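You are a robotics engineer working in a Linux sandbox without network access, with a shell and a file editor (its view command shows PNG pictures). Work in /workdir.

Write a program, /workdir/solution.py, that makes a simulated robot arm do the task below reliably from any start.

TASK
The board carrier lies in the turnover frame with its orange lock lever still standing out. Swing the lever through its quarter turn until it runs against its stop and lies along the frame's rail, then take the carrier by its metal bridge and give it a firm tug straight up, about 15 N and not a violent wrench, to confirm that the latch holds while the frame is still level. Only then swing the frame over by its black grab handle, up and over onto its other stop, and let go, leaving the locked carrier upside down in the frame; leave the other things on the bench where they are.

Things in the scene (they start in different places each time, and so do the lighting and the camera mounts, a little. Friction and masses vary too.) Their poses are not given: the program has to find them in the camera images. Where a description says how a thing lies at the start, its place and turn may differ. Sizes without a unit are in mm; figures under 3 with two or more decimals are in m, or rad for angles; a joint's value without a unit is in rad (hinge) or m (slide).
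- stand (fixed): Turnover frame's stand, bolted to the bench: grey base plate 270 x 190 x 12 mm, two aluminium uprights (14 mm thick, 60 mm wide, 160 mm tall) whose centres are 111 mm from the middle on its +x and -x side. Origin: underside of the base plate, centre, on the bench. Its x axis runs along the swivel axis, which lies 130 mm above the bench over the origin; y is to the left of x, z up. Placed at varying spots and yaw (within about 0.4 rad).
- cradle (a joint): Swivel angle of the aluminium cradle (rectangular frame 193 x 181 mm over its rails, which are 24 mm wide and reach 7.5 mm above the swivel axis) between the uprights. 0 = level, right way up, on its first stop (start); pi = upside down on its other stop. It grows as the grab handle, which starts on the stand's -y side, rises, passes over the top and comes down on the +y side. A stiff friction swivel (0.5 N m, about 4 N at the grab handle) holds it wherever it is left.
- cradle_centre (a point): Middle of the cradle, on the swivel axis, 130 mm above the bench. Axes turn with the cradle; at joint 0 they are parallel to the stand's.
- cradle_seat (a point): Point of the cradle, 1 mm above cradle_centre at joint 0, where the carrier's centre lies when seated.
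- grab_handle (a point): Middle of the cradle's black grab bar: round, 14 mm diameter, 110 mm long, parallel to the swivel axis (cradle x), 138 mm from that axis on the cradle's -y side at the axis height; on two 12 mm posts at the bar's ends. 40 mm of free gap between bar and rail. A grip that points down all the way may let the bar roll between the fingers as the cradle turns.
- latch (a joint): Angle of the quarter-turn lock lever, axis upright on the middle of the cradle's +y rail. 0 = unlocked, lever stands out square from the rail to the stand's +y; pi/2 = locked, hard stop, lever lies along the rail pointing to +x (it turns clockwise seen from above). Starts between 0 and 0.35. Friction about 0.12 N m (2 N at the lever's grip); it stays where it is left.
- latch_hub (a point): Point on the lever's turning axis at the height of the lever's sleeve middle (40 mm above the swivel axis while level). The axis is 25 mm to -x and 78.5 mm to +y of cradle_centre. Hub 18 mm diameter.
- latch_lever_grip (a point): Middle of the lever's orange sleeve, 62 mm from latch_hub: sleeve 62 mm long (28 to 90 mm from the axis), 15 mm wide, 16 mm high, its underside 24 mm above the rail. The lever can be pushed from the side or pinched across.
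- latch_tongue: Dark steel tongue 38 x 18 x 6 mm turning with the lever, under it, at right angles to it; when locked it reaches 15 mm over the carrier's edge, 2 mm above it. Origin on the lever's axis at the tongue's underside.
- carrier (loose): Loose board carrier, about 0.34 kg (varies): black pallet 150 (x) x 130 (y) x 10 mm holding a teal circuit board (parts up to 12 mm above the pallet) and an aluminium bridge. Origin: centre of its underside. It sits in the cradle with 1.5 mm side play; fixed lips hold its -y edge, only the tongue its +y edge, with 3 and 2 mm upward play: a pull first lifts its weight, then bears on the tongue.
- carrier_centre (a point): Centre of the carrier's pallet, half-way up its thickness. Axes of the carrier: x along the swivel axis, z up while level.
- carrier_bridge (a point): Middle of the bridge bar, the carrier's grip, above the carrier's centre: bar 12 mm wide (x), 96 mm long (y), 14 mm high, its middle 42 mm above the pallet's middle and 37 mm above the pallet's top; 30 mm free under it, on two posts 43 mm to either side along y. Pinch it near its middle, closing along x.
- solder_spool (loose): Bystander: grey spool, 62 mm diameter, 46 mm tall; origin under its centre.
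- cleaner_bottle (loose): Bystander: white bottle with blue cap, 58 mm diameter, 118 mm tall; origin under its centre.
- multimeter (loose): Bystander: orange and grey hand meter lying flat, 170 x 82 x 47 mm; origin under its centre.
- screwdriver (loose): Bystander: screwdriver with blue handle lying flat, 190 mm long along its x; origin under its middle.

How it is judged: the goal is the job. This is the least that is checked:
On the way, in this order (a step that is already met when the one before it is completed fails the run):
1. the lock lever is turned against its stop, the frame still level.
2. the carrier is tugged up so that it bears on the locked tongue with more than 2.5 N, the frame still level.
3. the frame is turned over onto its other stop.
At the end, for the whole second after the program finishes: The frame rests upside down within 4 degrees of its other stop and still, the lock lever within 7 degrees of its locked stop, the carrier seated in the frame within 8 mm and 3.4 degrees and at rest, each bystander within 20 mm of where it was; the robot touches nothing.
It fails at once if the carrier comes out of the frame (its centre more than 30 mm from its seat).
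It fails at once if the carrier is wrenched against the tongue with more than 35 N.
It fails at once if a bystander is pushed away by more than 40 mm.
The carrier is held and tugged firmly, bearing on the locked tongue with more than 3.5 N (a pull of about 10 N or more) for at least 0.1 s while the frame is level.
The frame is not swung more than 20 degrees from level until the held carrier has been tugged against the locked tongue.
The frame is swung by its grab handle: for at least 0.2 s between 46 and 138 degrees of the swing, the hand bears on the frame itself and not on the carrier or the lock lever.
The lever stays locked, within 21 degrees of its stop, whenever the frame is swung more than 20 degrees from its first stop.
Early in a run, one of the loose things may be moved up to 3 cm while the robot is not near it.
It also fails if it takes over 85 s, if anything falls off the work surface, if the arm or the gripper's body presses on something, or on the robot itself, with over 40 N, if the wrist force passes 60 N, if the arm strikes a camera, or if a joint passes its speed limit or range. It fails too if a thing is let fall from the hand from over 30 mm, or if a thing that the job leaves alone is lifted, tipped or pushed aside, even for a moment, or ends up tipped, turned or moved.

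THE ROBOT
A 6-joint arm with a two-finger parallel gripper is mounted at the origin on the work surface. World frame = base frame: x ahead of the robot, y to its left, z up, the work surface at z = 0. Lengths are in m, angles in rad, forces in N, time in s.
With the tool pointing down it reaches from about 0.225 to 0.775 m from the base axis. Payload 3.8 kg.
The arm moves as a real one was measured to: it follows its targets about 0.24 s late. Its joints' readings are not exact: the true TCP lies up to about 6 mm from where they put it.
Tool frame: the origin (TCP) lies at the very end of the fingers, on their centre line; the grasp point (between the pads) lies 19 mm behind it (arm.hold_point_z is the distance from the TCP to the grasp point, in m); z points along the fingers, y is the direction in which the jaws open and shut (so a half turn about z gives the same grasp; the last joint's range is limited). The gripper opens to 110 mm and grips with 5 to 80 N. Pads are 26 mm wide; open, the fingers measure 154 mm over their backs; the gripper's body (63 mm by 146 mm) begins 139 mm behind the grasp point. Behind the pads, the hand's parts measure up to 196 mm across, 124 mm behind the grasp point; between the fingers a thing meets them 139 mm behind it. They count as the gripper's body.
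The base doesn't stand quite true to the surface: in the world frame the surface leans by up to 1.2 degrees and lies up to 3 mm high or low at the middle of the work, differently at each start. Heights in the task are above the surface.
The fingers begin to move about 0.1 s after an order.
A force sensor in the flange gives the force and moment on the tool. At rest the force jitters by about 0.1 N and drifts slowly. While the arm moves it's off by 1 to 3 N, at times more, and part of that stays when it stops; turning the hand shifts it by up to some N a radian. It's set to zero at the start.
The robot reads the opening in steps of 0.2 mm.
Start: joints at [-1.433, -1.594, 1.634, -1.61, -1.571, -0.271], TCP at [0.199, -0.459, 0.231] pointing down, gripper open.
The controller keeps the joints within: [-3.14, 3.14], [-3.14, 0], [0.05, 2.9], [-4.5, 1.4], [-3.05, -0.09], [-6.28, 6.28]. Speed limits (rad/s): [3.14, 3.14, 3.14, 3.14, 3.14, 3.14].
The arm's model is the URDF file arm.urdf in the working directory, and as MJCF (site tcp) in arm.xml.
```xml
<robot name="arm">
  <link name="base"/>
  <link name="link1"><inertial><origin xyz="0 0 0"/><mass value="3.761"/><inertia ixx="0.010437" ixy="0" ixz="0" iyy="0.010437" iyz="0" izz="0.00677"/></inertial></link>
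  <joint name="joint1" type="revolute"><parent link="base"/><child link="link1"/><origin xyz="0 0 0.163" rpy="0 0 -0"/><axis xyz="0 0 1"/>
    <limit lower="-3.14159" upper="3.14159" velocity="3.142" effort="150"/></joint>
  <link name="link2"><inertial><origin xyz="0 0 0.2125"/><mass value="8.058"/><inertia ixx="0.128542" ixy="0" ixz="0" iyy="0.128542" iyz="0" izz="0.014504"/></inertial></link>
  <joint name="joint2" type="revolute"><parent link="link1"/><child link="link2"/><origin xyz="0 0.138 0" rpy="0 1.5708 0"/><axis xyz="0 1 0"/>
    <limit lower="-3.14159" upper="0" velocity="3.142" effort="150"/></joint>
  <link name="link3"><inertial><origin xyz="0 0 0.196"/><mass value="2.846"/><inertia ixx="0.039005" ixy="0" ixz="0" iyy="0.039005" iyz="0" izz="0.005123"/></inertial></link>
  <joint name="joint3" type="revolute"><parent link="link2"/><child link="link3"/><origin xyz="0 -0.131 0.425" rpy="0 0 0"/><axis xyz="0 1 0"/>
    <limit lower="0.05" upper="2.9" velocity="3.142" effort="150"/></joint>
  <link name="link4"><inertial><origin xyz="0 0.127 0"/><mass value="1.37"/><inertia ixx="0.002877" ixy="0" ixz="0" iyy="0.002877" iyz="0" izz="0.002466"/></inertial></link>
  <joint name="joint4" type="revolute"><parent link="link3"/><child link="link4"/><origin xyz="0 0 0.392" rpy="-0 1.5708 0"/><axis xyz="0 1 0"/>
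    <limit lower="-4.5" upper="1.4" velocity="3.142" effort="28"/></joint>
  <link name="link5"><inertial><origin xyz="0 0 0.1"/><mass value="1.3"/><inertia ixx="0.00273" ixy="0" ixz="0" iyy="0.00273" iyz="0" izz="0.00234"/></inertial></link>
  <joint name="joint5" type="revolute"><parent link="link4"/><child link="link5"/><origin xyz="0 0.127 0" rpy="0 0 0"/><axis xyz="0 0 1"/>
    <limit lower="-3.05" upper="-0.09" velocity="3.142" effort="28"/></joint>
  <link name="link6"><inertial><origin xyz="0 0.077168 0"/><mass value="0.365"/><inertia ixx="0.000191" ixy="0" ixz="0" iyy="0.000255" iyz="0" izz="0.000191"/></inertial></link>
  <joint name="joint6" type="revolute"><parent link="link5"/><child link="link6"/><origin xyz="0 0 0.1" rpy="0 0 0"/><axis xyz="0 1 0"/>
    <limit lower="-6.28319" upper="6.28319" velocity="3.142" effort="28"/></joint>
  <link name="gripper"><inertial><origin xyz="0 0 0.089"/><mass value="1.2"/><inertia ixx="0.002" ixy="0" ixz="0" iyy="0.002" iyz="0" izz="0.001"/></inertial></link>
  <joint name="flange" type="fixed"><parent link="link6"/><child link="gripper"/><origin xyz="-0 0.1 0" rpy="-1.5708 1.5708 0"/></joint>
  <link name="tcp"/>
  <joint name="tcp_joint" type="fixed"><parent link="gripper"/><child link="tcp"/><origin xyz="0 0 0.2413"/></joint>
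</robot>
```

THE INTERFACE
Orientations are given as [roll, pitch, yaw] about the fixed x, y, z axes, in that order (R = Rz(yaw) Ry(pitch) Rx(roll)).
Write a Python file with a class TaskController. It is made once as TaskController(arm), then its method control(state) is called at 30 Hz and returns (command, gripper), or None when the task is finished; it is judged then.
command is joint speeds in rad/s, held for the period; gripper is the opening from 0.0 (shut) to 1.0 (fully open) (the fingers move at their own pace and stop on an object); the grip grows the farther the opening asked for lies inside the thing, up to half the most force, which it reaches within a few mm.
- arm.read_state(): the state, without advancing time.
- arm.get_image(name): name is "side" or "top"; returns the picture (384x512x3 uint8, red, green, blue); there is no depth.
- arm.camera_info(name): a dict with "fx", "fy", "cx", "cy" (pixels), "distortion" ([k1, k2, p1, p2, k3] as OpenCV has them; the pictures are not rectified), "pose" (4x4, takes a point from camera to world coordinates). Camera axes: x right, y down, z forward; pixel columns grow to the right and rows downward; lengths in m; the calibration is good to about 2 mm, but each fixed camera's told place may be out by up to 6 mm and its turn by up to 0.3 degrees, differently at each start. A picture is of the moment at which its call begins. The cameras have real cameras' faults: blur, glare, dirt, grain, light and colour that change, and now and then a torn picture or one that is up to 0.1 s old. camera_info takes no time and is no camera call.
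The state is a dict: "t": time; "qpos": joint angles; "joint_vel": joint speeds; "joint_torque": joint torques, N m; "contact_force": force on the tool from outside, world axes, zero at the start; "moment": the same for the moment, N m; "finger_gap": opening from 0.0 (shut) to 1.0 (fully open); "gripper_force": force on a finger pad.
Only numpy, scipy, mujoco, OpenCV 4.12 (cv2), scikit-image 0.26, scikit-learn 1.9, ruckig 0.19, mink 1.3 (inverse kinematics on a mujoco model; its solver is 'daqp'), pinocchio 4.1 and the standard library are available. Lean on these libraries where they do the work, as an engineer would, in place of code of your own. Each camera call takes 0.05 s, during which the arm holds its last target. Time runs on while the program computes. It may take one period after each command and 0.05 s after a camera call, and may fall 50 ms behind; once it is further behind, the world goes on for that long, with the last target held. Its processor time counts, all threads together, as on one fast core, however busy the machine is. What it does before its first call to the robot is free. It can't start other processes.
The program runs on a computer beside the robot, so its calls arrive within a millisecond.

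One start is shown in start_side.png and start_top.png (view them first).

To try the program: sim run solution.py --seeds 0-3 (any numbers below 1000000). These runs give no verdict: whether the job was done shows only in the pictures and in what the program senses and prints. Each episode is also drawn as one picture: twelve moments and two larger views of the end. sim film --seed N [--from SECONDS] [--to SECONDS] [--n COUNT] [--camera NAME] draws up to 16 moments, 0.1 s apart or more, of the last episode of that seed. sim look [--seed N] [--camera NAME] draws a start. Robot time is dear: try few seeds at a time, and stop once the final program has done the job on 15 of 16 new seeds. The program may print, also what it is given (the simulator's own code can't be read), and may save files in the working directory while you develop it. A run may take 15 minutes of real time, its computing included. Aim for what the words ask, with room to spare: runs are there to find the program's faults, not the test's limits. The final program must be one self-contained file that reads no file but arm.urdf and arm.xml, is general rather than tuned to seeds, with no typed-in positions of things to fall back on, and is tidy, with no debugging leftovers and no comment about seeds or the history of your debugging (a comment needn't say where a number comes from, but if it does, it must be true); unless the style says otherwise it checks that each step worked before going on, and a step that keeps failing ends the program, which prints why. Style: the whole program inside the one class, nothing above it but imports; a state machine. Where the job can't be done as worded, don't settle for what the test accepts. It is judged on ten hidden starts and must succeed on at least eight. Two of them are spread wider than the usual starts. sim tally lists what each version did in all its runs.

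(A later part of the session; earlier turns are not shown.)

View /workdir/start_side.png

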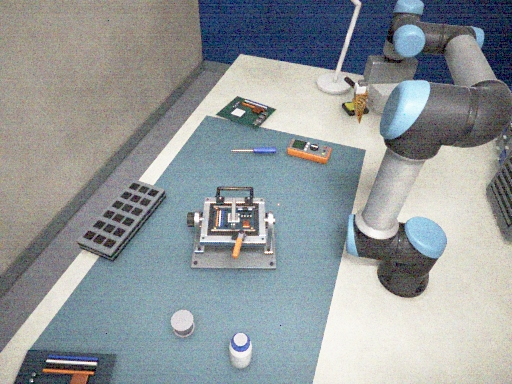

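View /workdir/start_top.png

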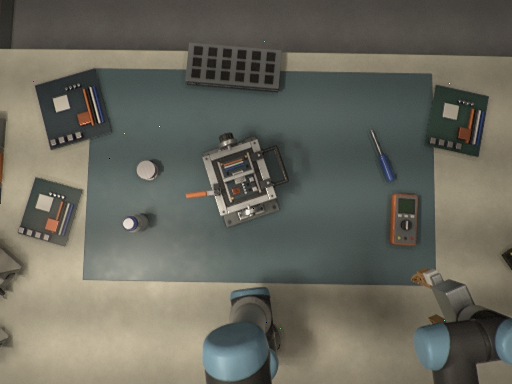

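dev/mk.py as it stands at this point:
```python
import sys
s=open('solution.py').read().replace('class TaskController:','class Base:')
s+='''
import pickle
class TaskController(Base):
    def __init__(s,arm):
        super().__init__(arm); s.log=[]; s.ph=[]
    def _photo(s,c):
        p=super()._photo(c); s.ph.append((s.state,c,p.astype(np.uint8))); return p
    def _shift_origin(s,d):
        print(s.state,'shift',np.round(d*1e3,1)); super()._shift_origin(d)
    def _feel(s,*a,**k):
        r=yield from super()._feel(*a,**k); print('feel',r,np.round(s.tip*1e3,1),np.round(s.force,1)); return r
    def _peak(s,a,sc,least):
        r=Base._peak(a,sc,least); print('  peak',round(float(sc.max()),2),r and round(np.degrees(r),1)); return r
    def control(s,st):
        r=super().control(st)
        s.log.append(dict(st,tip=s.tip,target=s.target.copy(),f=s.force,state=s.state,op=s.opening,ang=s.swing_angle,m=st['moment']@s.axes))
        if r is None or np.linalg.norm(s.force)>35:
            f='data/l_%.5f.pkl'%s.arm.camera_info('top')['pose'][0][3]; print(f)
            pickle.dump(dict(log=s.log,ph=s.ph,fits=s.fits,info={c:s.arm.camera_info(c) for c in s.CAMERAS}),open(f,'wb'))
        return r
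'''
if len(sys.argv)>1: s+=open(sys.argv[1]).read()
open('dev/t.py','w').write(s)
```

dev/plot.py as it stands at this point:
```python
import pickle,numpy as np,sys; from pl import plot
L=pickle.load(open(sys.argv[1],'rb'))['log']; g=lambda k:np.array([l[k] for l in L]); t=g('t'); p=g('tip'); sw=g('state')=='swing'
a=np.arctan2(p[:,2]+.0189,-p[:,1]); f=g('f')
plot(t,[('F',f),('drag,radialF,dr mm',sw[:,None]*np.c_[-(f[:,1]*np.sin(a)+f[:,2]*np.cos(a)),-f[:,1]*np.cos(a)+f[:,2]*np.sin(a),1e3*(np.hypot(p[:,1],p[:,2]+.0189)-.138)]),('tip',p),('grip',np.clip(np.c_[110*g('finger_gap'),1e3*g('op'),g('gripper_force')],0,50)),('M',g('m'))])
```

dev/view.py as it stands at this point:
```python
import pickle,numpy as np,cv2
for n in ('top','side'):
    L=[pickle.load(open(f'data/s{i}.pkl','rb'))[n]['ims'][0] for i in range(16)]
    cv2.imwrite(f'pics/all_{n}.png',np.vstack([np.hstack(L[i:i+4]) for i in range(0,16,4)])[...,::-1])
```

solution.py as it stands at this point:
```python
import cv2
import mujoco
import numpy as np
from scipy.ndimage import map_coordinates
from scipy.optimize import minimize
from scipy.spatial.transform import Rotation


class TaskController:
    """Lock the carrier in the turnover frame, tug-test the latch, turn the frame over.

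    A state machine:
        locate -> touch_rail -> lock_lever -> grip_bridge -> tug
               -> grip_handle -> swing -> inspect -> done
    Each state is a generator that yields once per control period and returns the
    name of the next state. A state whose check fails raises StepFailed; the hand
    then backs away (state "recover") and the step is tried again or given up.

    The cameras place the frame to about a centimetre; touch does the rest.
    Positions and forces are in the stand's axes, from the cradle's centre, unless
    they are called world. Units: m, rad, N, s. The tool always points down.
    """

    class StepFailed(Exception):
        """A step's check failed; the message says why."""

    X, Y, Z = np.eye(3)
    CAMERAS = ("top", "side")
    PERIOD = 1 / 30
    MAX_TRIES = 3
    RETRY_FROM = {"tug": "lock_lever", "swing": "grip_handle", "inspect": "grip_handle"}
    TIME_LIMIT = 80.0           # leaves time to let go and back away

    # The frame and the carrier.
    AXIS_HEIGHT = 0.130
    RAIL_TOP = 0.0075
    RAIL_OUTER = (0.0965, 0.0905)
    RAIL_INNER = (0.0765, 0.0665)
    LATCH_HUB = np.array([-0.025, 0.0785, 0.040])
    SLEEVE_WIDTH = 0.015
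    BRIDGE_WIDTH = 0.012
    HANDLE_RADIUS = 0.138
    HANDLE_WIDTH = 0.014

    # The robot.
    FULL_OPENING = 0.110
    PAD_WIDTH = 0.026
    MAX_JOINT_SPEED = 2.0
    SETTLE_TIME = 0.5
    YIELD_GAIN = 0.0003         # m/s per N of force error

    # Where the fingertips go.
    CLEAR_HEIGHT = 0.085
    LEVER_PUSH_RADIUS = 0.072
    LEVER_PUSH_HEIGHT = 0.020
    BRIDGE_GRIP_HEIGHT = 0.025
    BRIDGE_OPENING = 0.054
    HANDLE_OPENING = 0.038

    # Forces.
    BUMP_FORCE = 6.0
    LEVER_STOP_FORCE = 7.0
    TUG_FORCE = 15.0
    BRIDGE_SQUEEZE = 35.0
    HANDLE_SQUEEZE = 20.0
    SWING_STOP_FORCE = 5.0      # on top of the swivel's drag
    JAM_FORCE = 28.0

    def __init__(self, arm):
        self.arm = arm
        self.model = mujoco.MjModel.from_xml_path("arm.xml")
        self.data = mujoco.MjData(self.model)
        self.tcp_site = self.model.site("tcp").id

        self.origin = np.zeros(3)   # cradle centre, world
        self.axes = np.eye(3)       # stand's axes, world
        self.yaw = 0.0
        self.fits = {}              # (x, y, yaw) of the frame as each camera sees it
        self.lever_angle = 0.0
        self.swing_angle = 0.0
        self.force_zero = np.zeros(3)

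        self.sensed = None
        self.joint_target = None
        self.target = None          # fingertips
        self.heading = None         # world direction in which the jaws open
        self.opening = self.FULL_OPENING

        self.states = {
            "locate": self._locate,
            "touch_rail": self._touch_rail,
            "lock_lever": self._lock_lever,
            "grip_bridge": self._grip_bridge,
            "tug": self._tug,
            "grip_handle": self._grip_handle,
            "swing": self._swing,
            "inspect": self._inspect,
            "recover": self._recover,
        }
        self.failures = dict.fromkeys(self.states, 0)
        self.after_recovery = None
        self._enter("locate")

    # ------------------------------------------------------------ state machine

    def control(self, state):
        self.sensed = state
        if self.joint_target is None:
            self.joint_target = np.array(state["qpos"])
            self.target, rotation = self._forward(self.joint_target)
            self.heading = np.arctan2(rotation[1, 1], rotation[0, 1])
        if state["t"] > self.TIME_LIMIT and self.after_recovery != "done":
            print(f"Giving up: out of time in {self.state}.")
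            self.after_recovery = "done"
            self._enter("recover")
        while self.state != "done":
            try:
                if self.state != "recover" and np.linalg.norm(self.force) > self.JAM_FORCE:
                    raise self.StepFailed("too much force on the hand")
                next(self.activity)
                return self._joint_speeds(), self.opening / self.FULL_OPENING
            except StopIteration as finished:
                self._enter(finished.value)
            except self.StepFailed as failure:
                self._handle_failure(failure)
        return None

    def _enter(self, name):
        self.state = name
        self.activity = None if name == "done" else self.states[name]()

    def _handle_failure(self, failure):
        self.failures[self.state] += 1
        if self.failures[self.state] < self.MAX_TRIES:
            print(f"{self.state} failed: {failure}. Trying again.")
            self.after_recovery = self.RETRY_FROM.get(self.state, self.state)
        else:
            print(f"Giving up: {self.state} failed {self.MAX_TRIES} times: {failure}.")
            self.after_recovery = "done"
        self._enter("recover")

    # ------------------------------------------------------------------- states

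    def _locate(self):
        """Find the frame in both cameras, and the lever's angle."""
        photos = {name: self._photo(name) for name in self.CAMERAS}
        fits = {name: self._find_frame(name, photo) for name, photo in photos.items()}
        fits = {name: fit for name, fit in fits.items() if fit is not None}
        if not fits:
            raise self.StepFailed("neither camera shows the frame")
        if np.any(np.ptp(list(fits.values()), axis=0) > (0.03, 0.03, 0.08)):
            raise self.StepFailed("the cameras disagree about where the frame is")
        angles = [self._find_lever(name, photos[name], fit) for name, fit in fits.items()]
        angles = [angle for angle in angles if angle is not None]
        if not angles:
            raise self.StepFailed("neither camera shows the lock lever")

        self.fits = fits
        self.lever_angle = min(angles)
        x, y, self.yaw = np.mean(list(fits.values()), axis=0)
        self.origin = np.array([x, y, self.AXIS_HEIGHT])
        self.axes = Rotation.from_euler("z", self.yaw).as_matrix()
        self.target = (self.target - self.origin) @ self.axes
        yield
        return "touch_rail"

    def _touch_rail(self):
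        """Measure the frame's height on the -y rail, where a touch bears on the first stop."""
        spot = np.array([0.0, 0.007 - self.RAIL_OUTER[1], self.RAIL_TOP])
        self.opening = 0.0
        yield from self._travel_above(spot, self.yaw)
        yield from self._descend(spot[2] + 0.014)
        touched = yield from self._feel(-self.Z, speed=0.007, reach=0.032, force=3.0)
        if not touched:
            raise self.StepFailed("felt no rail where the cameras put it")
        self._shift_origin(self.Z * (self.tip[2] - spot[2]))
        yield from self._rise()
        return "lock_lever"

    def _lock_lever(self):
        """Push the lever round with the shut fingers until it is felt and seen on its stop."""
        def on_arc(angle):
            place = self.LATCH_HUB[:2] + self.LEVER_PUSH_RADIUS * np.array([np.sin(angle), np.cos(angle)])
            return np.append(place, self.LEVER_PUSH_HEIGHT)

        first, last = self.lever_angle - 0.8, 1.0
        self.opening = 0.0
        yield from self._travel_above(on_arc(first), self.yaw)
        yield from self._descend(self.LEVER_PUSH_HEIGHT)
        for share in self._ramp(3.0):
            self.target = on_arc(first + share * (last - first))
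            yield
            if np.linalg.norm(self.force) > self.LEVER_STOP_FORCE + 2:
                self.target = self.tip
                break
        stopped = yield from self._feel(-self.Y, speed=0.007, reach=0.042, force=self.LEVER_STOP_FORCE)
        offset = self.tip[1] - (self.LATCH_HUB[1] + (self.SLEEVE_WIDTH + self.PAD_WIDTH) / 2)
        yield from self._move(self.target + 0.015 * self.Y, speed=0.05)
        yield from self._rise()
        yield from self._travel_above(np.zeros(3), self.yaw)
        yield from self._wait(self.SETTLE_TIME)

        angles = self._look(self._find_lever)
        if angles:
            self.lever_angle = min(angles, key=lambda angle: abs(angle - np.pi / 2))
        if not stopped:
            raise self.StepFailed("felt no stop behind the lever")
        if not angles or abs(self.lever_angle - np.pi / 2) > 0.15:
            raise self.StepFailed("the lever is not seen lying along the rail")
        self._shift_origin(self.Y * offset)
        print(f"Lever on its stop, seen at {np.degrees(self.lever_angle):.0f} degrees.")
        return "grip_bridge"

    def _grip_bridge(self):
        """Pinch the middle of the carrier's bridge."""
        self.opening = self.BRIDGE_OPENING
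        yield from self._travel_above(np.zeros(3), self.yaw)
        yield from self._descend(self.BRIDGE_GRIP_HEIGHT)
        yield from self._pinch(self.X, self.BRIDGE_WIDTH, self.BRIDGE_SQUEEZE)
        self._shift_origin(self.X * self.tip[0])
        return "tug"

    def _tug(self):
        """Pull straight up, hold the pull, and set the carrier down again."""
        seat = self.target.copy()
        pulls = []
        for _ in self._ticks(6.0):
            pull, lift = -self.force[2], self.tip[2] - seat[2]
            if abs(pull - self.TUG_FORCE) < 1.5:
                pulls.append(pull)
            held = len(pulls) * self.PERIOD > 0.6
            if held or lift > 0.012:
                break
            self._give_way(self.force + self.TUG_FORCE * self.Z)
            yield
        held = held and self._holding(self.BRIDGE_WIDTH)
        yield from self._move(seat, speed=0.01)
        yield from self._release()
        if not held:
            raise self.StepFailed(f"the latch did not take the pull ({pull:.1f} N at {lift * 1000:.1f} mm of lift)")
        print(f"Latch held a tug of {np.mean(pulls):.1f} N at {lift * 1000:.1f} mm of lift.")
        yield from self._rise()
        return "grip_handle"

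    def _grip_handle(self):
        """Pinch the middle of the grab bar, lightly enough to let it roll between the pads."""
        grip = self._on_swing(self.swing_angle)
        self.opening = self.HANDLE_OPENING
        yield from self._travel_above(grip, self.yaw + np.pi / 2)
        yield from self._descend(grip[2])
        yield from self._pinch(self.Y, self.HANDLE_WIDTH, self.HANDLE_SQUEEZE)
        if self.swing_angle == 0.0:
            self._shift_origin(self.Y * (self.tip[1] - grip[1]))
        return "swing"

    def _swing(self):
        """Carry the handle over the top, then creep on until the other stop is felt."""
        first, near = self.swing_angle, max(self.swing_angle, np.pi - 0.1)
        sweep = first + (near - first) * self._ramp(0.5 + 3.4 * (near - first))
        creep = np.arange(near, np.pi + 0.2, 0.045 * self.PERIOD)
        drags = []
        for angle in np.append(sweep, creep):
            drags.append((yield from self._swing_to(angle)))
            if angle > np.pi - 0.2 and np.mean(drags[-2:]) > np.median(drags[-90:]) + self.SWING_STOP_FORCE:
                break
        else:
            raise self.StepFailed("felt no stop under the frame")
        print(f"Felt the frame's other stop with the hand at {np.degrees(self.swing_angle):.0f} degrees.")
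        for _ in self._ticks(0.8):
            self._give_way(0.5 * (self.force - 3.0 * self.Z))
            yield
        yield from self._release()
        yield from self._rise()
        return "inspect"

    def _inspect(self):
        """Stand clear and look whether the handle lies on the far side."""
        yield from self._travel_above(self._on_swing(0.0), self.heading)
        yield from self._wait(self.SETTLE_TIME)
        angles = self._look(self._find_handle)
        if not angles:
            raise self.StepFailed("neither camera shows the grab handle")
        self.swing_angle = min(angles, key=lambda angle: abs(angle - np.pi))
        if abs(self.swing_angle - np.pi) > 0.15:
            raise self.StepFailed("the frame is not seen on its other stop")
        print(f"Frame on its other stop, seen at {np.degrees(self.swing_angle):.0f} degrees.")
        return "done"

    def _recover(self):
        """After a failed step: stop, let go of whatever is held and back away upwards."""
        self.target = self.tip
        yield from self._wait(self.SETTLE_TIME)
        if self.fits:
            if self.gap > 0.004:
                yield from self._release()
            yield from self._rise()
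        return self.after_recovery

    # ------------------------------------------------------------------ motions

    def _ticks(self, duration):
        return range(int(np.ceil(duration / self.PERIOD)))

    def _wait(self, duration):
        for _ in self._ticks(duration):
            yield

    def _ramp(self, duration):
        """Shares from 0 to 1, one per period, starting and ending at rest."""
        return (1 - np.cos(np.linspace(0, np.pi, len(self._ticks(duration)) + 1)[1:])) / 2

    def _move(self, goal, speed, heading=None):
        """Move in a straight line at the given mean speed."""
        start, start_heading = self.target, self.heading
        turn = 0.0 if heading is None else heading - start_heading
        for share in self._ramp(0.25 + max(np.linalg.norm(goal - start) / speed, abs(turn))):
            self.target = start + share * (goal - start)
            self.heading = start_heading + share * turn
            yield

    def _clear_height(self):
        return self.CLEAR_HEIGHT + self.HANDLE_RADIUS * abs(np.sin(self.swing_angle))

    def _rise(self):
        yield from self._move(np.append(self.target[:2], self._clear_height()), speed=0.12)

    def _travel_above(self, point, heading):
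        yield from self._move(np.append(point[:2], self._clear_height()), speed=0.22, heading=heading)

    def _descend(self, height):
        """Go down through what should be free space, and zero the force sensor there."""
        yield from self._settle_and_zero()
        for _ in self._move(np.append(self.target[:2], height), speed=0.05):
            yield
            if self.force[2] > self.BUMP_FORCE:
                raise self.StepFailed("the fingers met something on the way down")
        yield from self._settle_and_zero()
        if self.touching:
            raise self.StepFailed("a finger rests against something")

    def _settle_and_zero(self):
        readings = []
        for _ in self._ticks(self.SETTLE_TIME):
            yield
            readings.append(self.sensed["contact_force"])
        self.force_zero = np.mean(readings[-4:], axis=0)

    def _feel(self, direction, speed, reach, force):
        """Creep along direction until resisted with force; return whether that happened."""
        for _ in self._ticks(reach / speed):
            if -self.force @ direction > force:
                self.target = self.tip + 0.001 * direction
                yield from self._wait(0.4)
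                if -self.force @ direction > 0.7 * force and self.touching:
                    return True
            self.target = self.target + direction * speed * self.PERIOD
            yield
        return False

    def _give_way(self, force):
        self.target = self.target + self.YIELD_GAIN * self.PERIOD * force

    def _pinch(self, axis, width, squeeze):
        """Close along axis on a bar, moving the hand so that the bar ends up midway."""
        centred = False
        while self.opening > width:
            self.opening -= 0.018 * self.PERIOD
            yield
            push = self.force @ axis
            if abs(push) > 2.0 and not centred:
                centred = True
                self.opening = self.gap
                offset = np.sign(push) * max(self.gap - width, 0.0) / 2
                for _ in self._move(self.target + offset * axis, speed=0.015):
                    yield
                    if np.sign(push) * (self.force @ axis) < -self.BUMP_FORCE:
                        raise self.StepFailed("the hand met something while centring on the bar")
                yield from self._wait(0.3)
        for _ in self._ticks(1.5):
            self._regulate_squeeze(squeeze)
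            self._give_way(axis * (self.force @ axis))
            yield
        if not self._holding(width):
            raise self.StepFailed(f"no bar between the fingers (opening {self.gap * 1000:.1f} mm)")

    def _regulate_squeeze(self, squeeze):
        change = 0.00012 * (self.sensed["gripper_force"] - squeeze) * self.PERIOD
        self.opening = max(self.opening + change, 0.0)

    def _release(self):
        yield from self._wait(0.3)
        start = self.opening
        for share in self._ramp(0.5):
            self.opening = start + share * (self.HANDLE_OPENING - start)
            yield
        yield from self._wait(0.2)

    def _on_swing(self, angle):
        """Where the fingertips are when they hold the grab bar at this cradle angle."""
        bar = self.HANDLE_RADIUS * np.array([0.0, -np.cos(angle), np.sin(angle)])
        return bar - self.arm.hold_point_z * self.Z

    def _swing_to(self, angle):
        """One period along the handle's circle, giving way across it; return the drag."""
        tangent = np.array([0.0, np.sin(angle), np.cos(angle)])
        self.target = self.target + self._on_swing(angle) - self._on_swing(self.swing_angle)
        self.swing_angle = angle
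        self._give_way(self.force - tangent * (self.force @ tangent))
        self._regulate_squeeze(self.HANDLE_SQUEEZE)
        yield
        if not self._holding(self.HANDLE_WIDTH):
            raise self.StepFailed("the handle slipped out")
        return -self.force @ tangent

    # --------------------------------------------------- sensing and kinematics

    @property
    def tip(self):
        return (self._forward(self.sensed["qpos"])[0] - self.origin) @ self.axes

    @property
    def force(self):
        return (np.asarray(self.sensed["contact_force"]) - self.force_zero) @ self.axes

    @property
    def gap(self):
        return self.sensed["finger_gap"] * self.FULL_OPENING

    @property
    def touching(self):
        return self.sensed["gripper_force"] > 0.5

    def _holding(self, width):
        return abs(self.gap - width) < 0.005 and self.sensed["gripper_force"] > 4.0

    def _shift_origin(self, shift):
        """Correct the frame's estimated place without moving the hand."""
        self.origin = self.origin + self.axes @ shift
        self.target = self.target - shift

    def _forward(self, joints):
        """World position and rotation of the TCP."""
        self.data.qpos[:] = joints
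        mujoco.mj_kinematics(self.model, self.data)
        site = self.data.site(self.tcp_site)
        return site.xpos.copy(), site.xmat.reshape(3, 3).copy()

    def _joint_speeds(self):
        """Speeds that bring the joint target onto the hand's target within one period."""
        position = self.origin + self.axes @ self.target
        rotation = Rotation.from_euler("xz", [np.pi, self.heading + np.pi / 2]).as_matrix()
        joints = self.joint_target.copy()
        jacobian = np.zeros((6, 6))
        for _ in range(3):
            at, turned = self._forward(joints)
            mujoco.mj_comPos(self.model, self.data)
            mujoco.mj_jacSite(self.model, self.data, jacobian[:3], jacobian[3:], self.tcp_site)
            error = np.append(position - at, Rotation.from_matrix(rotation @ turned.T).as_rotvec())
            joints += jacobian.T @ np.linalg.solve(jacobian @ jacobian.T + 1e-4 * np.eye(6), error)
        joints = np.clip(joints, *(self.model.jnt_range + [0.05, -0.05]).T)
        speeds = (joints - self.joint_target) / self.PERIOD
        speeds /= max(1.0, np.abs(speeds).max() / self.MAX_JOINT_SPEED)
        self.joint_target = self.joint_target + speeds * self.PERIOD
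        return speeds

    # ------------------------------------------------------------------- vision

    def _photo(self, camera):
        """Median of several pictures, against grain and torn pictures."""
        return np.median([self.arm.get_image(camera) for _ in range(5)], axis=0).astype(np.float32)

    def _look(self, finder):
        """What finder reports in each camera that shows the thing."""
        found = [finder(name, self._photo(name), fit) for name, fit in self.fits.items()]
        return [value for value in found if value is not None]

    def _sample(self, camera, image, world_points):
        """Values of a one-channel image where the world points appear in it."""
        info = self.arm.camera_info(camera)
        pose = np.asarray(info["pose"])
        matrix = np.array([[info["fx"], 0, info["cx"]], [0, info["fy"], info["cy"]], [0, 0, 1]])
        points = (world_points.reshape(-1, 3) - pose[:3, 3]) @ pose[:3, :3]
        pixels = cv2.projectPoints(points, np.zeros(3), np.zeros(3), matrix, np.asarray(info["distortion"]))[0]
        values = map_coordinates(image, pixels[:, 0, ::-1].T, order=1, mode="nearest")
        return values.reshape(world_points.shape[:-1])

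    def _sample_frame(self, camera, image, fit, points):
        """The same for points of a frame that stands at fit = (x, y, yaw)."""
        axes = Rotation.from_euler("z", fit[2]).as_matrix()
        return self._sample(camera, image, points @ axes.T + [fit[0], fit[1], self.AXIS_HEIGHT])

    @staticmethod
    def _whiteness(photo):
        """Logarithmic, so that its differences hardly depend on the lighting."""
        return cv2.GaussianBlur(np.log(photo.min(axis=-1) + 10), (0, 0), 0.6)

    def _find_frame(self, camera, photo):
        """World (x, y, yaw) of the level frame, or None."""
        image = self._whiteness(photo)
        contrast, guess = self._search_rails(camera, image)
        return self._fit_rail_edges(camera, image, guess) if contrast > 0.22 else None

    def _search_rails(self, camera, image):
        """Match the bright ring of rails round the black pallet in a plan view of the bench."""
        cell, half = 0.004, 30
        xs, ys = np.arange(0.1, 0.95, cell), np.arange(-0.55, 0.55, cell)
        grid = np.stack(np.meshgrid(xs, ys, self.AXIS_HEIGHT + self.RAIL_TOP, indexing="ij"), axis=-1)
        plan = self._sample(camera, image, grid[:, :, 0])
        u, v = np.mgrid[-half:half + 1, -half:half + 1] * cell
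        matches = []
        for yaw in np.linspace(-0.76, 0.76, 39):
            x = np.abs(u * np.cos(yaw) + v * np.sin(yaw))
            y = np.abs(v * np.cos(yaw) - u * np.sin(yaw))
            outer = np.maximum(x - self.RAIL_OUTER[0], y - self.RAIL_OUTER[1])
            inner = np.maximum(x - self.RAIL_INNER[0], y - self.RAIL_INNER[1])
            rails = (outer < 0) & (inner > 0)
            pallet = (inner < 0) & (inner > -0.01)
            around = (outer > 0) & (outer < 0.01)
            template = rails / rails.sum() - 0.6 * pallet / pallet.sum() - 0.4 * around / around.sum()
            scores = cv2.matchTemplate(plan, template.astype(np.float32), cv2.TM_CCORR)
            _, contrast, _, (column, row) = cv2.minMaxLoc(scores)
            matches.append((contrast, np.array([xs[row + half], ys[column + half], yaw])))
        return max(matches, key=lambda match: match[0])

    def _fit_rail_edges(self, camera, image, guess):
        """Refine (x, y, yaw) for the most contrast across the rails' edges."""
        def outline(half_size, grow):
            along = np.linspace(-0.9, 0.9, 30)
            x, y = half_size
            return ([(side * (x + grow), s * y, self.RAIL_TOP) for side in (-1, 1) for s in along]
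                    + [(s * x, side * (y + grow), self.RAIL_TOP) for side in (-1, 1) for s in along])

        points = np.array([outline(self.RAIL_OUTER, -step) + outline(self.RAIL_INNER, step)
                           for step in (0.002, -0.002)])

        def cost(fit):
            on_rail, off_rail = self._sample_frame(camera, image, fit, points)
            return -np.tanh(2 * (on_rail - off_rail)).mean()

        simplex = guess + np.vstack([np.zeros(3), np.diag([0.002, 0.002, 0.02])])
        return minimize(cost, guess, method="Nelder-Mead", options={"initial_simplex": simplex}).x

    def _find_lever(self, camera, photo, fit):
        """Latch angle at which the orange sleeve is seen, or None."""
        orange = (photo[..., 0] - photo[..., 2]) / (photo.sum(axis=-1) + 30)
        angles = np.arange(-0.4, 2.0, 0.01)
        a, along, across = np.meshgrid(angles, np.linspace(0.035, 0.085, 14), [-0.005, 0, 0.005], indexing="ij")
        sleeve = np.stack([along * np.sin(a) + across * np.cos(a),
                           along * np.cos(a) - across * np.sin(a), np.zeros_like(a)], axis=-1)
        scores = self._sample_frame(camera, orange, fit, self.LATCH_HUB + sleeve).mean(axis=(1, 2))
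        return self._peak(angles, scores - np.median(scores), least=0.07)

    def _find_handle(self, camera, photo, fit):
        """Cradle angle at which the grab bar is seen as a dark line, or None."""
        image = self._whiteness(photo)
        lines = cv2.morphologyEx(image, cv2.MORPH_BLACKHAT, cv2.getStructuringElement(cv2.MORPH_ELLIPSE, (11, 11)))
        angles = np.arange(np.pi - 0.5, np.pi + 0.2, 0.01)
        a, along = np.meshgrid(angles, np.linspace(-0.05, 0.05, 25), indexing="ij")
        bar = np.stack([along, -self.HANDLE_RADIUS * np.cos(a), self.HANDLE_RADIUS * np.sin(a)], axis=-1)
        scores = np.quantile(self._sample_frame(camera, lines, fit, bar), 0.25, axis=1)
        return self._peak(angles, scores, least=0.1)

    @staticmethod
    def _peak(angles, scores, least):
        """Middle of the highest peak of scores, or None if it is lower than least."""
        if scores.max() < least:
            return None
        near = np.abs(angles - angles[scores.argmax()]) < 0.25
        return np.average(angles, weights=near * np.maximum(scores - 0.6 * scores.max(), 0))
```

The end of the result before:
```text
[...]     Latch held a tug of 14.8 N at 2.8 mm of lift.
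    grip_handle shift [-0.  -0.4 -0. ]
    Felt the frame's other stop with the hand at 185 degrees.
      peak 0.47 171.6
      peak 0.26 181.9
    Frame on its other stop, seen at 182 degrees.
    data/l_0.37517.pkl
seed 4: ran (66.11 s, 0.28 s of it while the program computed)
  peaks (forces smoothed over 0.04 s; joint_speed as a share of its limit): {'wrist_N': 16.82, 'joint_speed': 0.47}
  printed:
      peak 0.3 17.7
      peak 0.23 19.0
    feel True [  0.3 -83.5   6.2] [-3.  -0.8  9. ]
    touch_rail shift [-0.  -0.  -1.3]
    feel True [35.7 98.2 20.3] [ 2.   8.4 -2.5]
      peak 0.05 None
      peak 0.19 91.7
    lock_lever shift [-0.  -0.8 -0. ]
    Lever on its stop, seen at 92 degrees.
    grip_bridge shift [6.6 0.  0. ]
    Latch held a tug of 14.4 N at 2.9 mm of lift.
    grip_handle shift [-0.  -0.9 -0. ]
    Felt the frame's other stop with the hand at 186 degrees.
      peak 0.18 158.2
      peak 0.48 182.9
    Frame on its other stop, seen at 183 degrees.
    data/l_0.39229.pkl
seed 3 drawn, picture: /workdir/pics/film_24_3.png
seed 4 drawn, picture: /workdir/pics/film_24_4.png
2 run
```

```bash
cd /workdir; cat > dev/ends.py <<'E'
import pickle,numpy as np,cv2,glob,sys
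sys.path.insert(0,'.'); from solution import TaskController as T
rows=[]
class A:
    def camera_info(s,n): return s.d['info'][n]
c=T(A())
for f in sorted(glob.glob('data/l_*')):
    d=c.arm.d=pickle.load(open(f,'rb')); r=[]
    for st,n,im in d['ph'][2:6]:
        i=d['info'][n]; P=i['pose']; p=(np.r_[d['fits'][n][:2],.13]-P[:3,3])@P[:3,:3]; u,v=int(i['fx']*p[0]/p[2]+i['cx']),int(i['fy']*p[1]/p[2]+i['cy'])
        r.append(cv2.resize(im[v-55:v+55,u-55:u+55],None,fx=3,fy=3,interpolation=cv2.INTER_CUBIC))
    rows.append(np.vstack(r))
    L=[l for l in d['log'] if l['state']=='swing']; F=np.array([l['f'] for l in L]); k=F[:,2].argmax(); print(f,'stop z',round(1e3*L[k]['tip'][2]+18.9,1),'max mid',np.linalg.norm(F[:k-15],axis=1).max().round(1))
cv2.imwrite('pics/z.png',np.hstack(rows)[...,::-1])
E
python3 dev/ends.py
```

View /workdir/pics/z.png

```text
data/l_0.37312.pkl stop z -7.1 max mid 12.5
data/l_0.37517.pkl stop z -5.6 max mid 13.3
data/l_0.39229.pkl stop z -7.6 max mid 11.3
data/l_0.39733.pkl stop z -4.7 max mid 12.7
data/l_0.40376.pkl stop z -6.6 max mid 10.9
data/l_0.43049.pkl stop z -6.1 max mid 13.5
```

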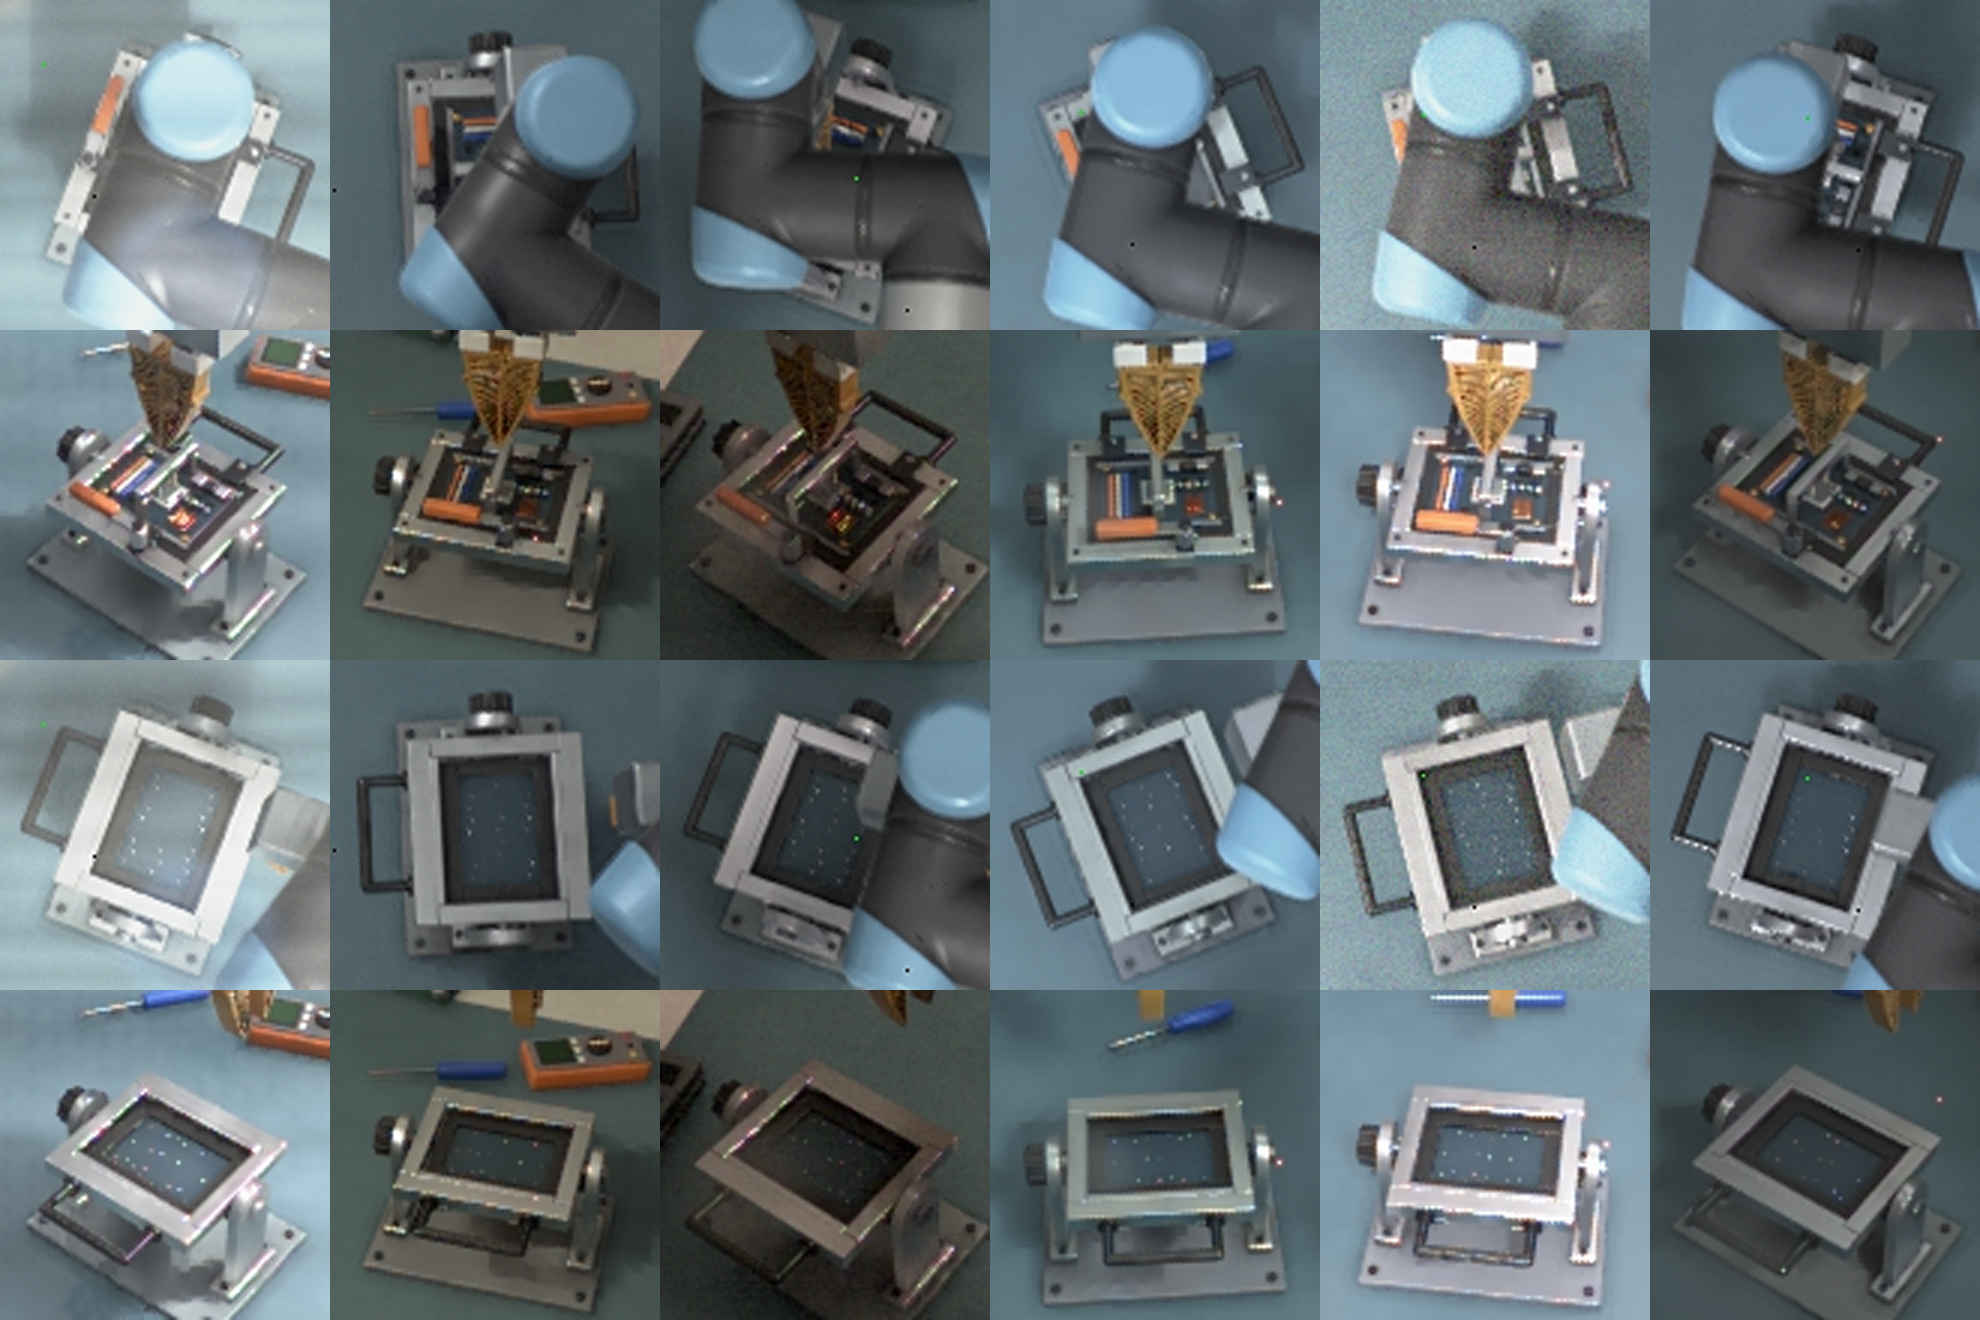

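```bash
cd /workdir; python3 - <<'E'
s=open('solution.py').read()
def R(a,b):
    global s
    assert s.count(a)==1,a
    s=s.replace(a,b)
def B(a,b,c):
    global s
    i=s.index(a); j=s.index(b,i) if b else len(s); s=s[:i]+c+s[j:]
B("        fits = {name: self._find_frame","        angles = [self._find_lever",'''        found = {name: self._find_frame(name, photo) for name, photo in photos.items()}
        clarity, clearest = max(found.values(), key=lambda match: match[0])
        if clarity < 1.25:
            raise self.StepFailed("neither camera shows the frame clearly")
        fits = {name: fit for name, (_, fit) in found.items()
                if np.all(np.abs(fit - clearest) < (0.03, 0.03, 0.06))}
''')
B("        yield from self._travel_above(np.zeros(3), self.yaw)\n        yield from self._wait","        if not stopped",'''
        for viewpoint in (np.zeros(3), self.STAND_CLEAR):
            angles = yield from self._look(viewpoint, self._find_lever)
            if angles:
                self.lever_angle = min(angles, key=lambda angle: abs(angle - np.pi / 2))
                break
''')
B("        yield from self._travel_above(self._on_swing(0.0), self.heading)",'        return "done"','''        if not any((yield from self._look(self.STAND_CLEAR, self._handle_is_over))):
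            raise self.StepFailed("neither camera shows the grab handle on the far side")
        print("Done: the frame lies upside down and the hand is clear.")
''')
B("    def _look(","        found = [finder",'''    def _look(self, viewpoint, finder):
        """With the hand above viewpoint, what finder reports in each camera that shows the thing."""
        yield from self._travel_above(viewpoint, self.heading)
        yield from self._wait(0.3)
''')
R("    CLEAR_HEIGHT = 0.085\n","    CLEAR_HEIGHT = 0.085\n    STAND_CLEAR = np.array([0.0, -0.15, CLEAR_HEIGHT])\n")
R(', "inspect": "grip_handle"}','}')
R("np.pi - 0.1)","np.pi - 0.07)")
R("share * (self.HANDLE_OPENING - start)","share * max(self.HANDLE_OPENING - start, 0.0)")
B('        """World (x, y, yaw) of the level',"    def _search_rails",'''        """How clearly the level frame stands out, and its world (x, y, yaw)."""
        image = self._whiteness(photo)
        clarity, guess = self._search_rails(camera, image)
        return clarity, self._fit_rail_edges(camera, image, guess)

''')
R('''plan view of the bench."""''','''plan view of the bench.

        Returns the best match's score over that of the best one elsewhere, and its (x, y, yaw).
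        """''')
R("        matches = []\n        for yaw in np.linspace(-0.76, 0.76, 39):","        yaws = np.linspace(-0.76, 0.76, 39)\n        scores = []\n        for yaw in yaws:")
B("            scores = cv2.matchTemplate","    def _fit_rail_edges",'''            scores.append(cv2.matchTemplate(plan, template.astype(np.float32), cv2.TM_CCORR))
        scores = np.array(scores)
        best = scores.max()
        turn, row, column = np.unravel_index(scores.argmax(), scores.shape)
        scores[:, max(row - half, 0):row + half, max(column - half, 0):column + half] = 0
        return best / max(scores.max(), 0.1), np.array([xs[row + half], ys[column + half], yaws[turn]])

''')
B("        return self._peak(angles, scores - np",None,'''        scores -= np.median(scores)
        if scores.max() < 0.07:
            return None
        near_peak = np.abs(angles - angles[scores.argmax()]) < 0.25
        return np.average(angles, weights=near_peak * np.maximum(scores - 0.6 * scores.max(), 0))

    def _handle_is_over(self, camera, photo, fit):
        """Whether a dark line lies where the turned-over frame has its grab bar."""
        kernel = cv2.getStructuringElement(cv2.MORPH_ELLIPSE, (11, 11))
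        dark_lines = cv2.morphologyEx(self._whiteness(photo), cv2.MORPH_BLACKHAT, kernel)
        bar = np.array([[(x, self.HANDLE_RADIUS + across, 0.0) for x in np.linspace(-0.05, 0.05, 25)]
                        for across in (-0.004, 0.0, 0.004)])
        return np.median(self._sample_frame(camera, dark_lines, fit, bar), axis=1).max() > 0.12
''')
open('solution.py','w').write(s)
E
cat > dev/off.py <<'E'
import pickle,numpy as np,glob,sys,re
src=open('solution.py').read().replace(".max() > 0.12",".max()"); exec(src)
class A:
    def camera_info(s,n): return s.i[n]
c=TaskController(A())
for f in sorted(glob.glob('data/l_*')):
    d=pickle.load(open(f,'rb')); c.arm.i=d['info']; print('over',[round(float(c._handle_is_over(n,im.astype(np.float32),d['fits'][n])),2) for st,n,im in d['ph'][-2:]])
for i in range(16):
    d=pickle.load(open(f'data/s{i}.pkl','rb')); c.arm.i={n:d[n]['info'] for n in d}; o=[]
    for n in d:
        im=np.median(d[n]['ims'][:5],0).astype(np.float32); k,f=c._find_frame(n,im); o+=[k,c._handle_is_over(n,im,f)]
    print('level',np.round(o,2))
E
python3 dev/off.py
```

```text
over [0.18, 0.54]
over [0.52, 0.48]
over [0.19, 0.48]
over [0.53, 0.33]
over [0.63, 0.24]
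over [0.45, 0.1]
level [3.04 0.01 2.96 0.01]
level [3.05 0.   2.59 0.  ]
level [3.18 0.03 2.13 0.02]
level [3.03 0.01 2.31 0.02]
level [2.87 0.02 2.34 0.13]
level [2.61 0.01 2.22 0.03]
level [3.87 0.03 3.43 0.12]
level [2.99 0.01 2.6  0.01]
level [3.79 0.01 2.82 0.02]
level [3.26 0.04 2.95 0.  ]
level [3.42 0.01 3.3  0.  ]
level [3.17 0.02 2.87 0.01]
level [3.33 0.01 2.75 0.02]
level [3.44 0.03 2.86 0.02]
level [3.48 0.03 1.61 0.1 ]
level [3.64 0.01 2.3  0.01]
```

```bash
cd /workdir; sed -i 's/max() > 0.12/max() > 0.15/' solution.py; sed -i '/def _peak/,+1d' dev/mk.py
mkf(){ cat > dev/f.py <<E
    def _locate(s):
        r=yield from super()._locate(); s._shift_origin(np.array([$1])); return r
E
}
mkf "-.008,-.014,0"; python3 dev/mk.py dev/f.py; sim run dev/t.py --seeds 4
mkf ".013,.004,0"; cat >> dev/f.py <<'E'
    def _swing_to(s,a):
        if a>1.0 and not s.failures['swing']: s.opening=.02
        return (yield from super()._swing_to(a))
E
python3 dev/mk.py dev/f.py; sim run dev/t.py --seeds 9; python3 dev/plot.py data/l_0.40376.pkl
```

View /workdir/pics/z.png

```text
seed 4: ran (63.78 s, 0.21 s of it while the program computed)
  peaks (forces smoothed over 0.04 s; joint_speed as a share of its limit): {'wrist_N': 17.14, 'joint_speed': 0.47}
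  printed:
    locate shift [ -8. -14.   0.]
    feel True [  0.3 -83.5   6. ] [-1.6 -0.6  6.4]
    touch_rail shift [-0.  -0.  -1.5]
    feel True [ 35.7 112.3  20.2] [ 2.5  8.  -2.2]
    lock_lever shift [ 0.  13.3  0. ]
    Lever on its stop, seen at 92 degrees.
    grip_bridge shift [14.7  0.   0. ]
    Latch held a tug of 14.4 N at 2.9 mm of lift.
    grip_handle shift [-0. -1. -0.]
    Felt the frame's other stop with the hand at 186 degrees.
    Done: the frame lies upside down and the hand is clear.
    data/l_0.39229.pkl
seed 4 drawn, picture: /workdir/pics/film_25_4.png
1 run
seed 9: ran (80.25 s, 0.25 s of it while the program computed)
  peaks (forces smoothed over 0.04 s; joint_speed as a share of its limit): {'wrist_N': 19.25, 'joint_speed': 0.47}
  printed:
    locate shift [13.  4.  0.]
    feel True [  0.3 -83.7   3. ] [-1.8  1.5  7.4]
    touch_rail shift [-0.  -0.  -4.5]
    feel True [35.8 82.8 20. ] [0.1 8.5 0.9]
    lock_lever shift [ -0.  -16.2  -0. ]
    Lever on its stop, seen at 92 degrees.
    grip_bridge shift [-13.2  -0.   -0. ]
    Latch held a tug of 15.1 N at 2.8 mm of lift.
    grip_handle shift [-0.  -0.5 -0. ]
    swing failed: the handle slipped out. Trying again.
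    Felt the frame's other stop with the hand at 188 degrees.
    Done: the frame lies upside down and the hand is clear.
    data/l_0.40376.pkl
seed 9 drawn, picture: /workdir/pics/film_26_9.png
1 run
```

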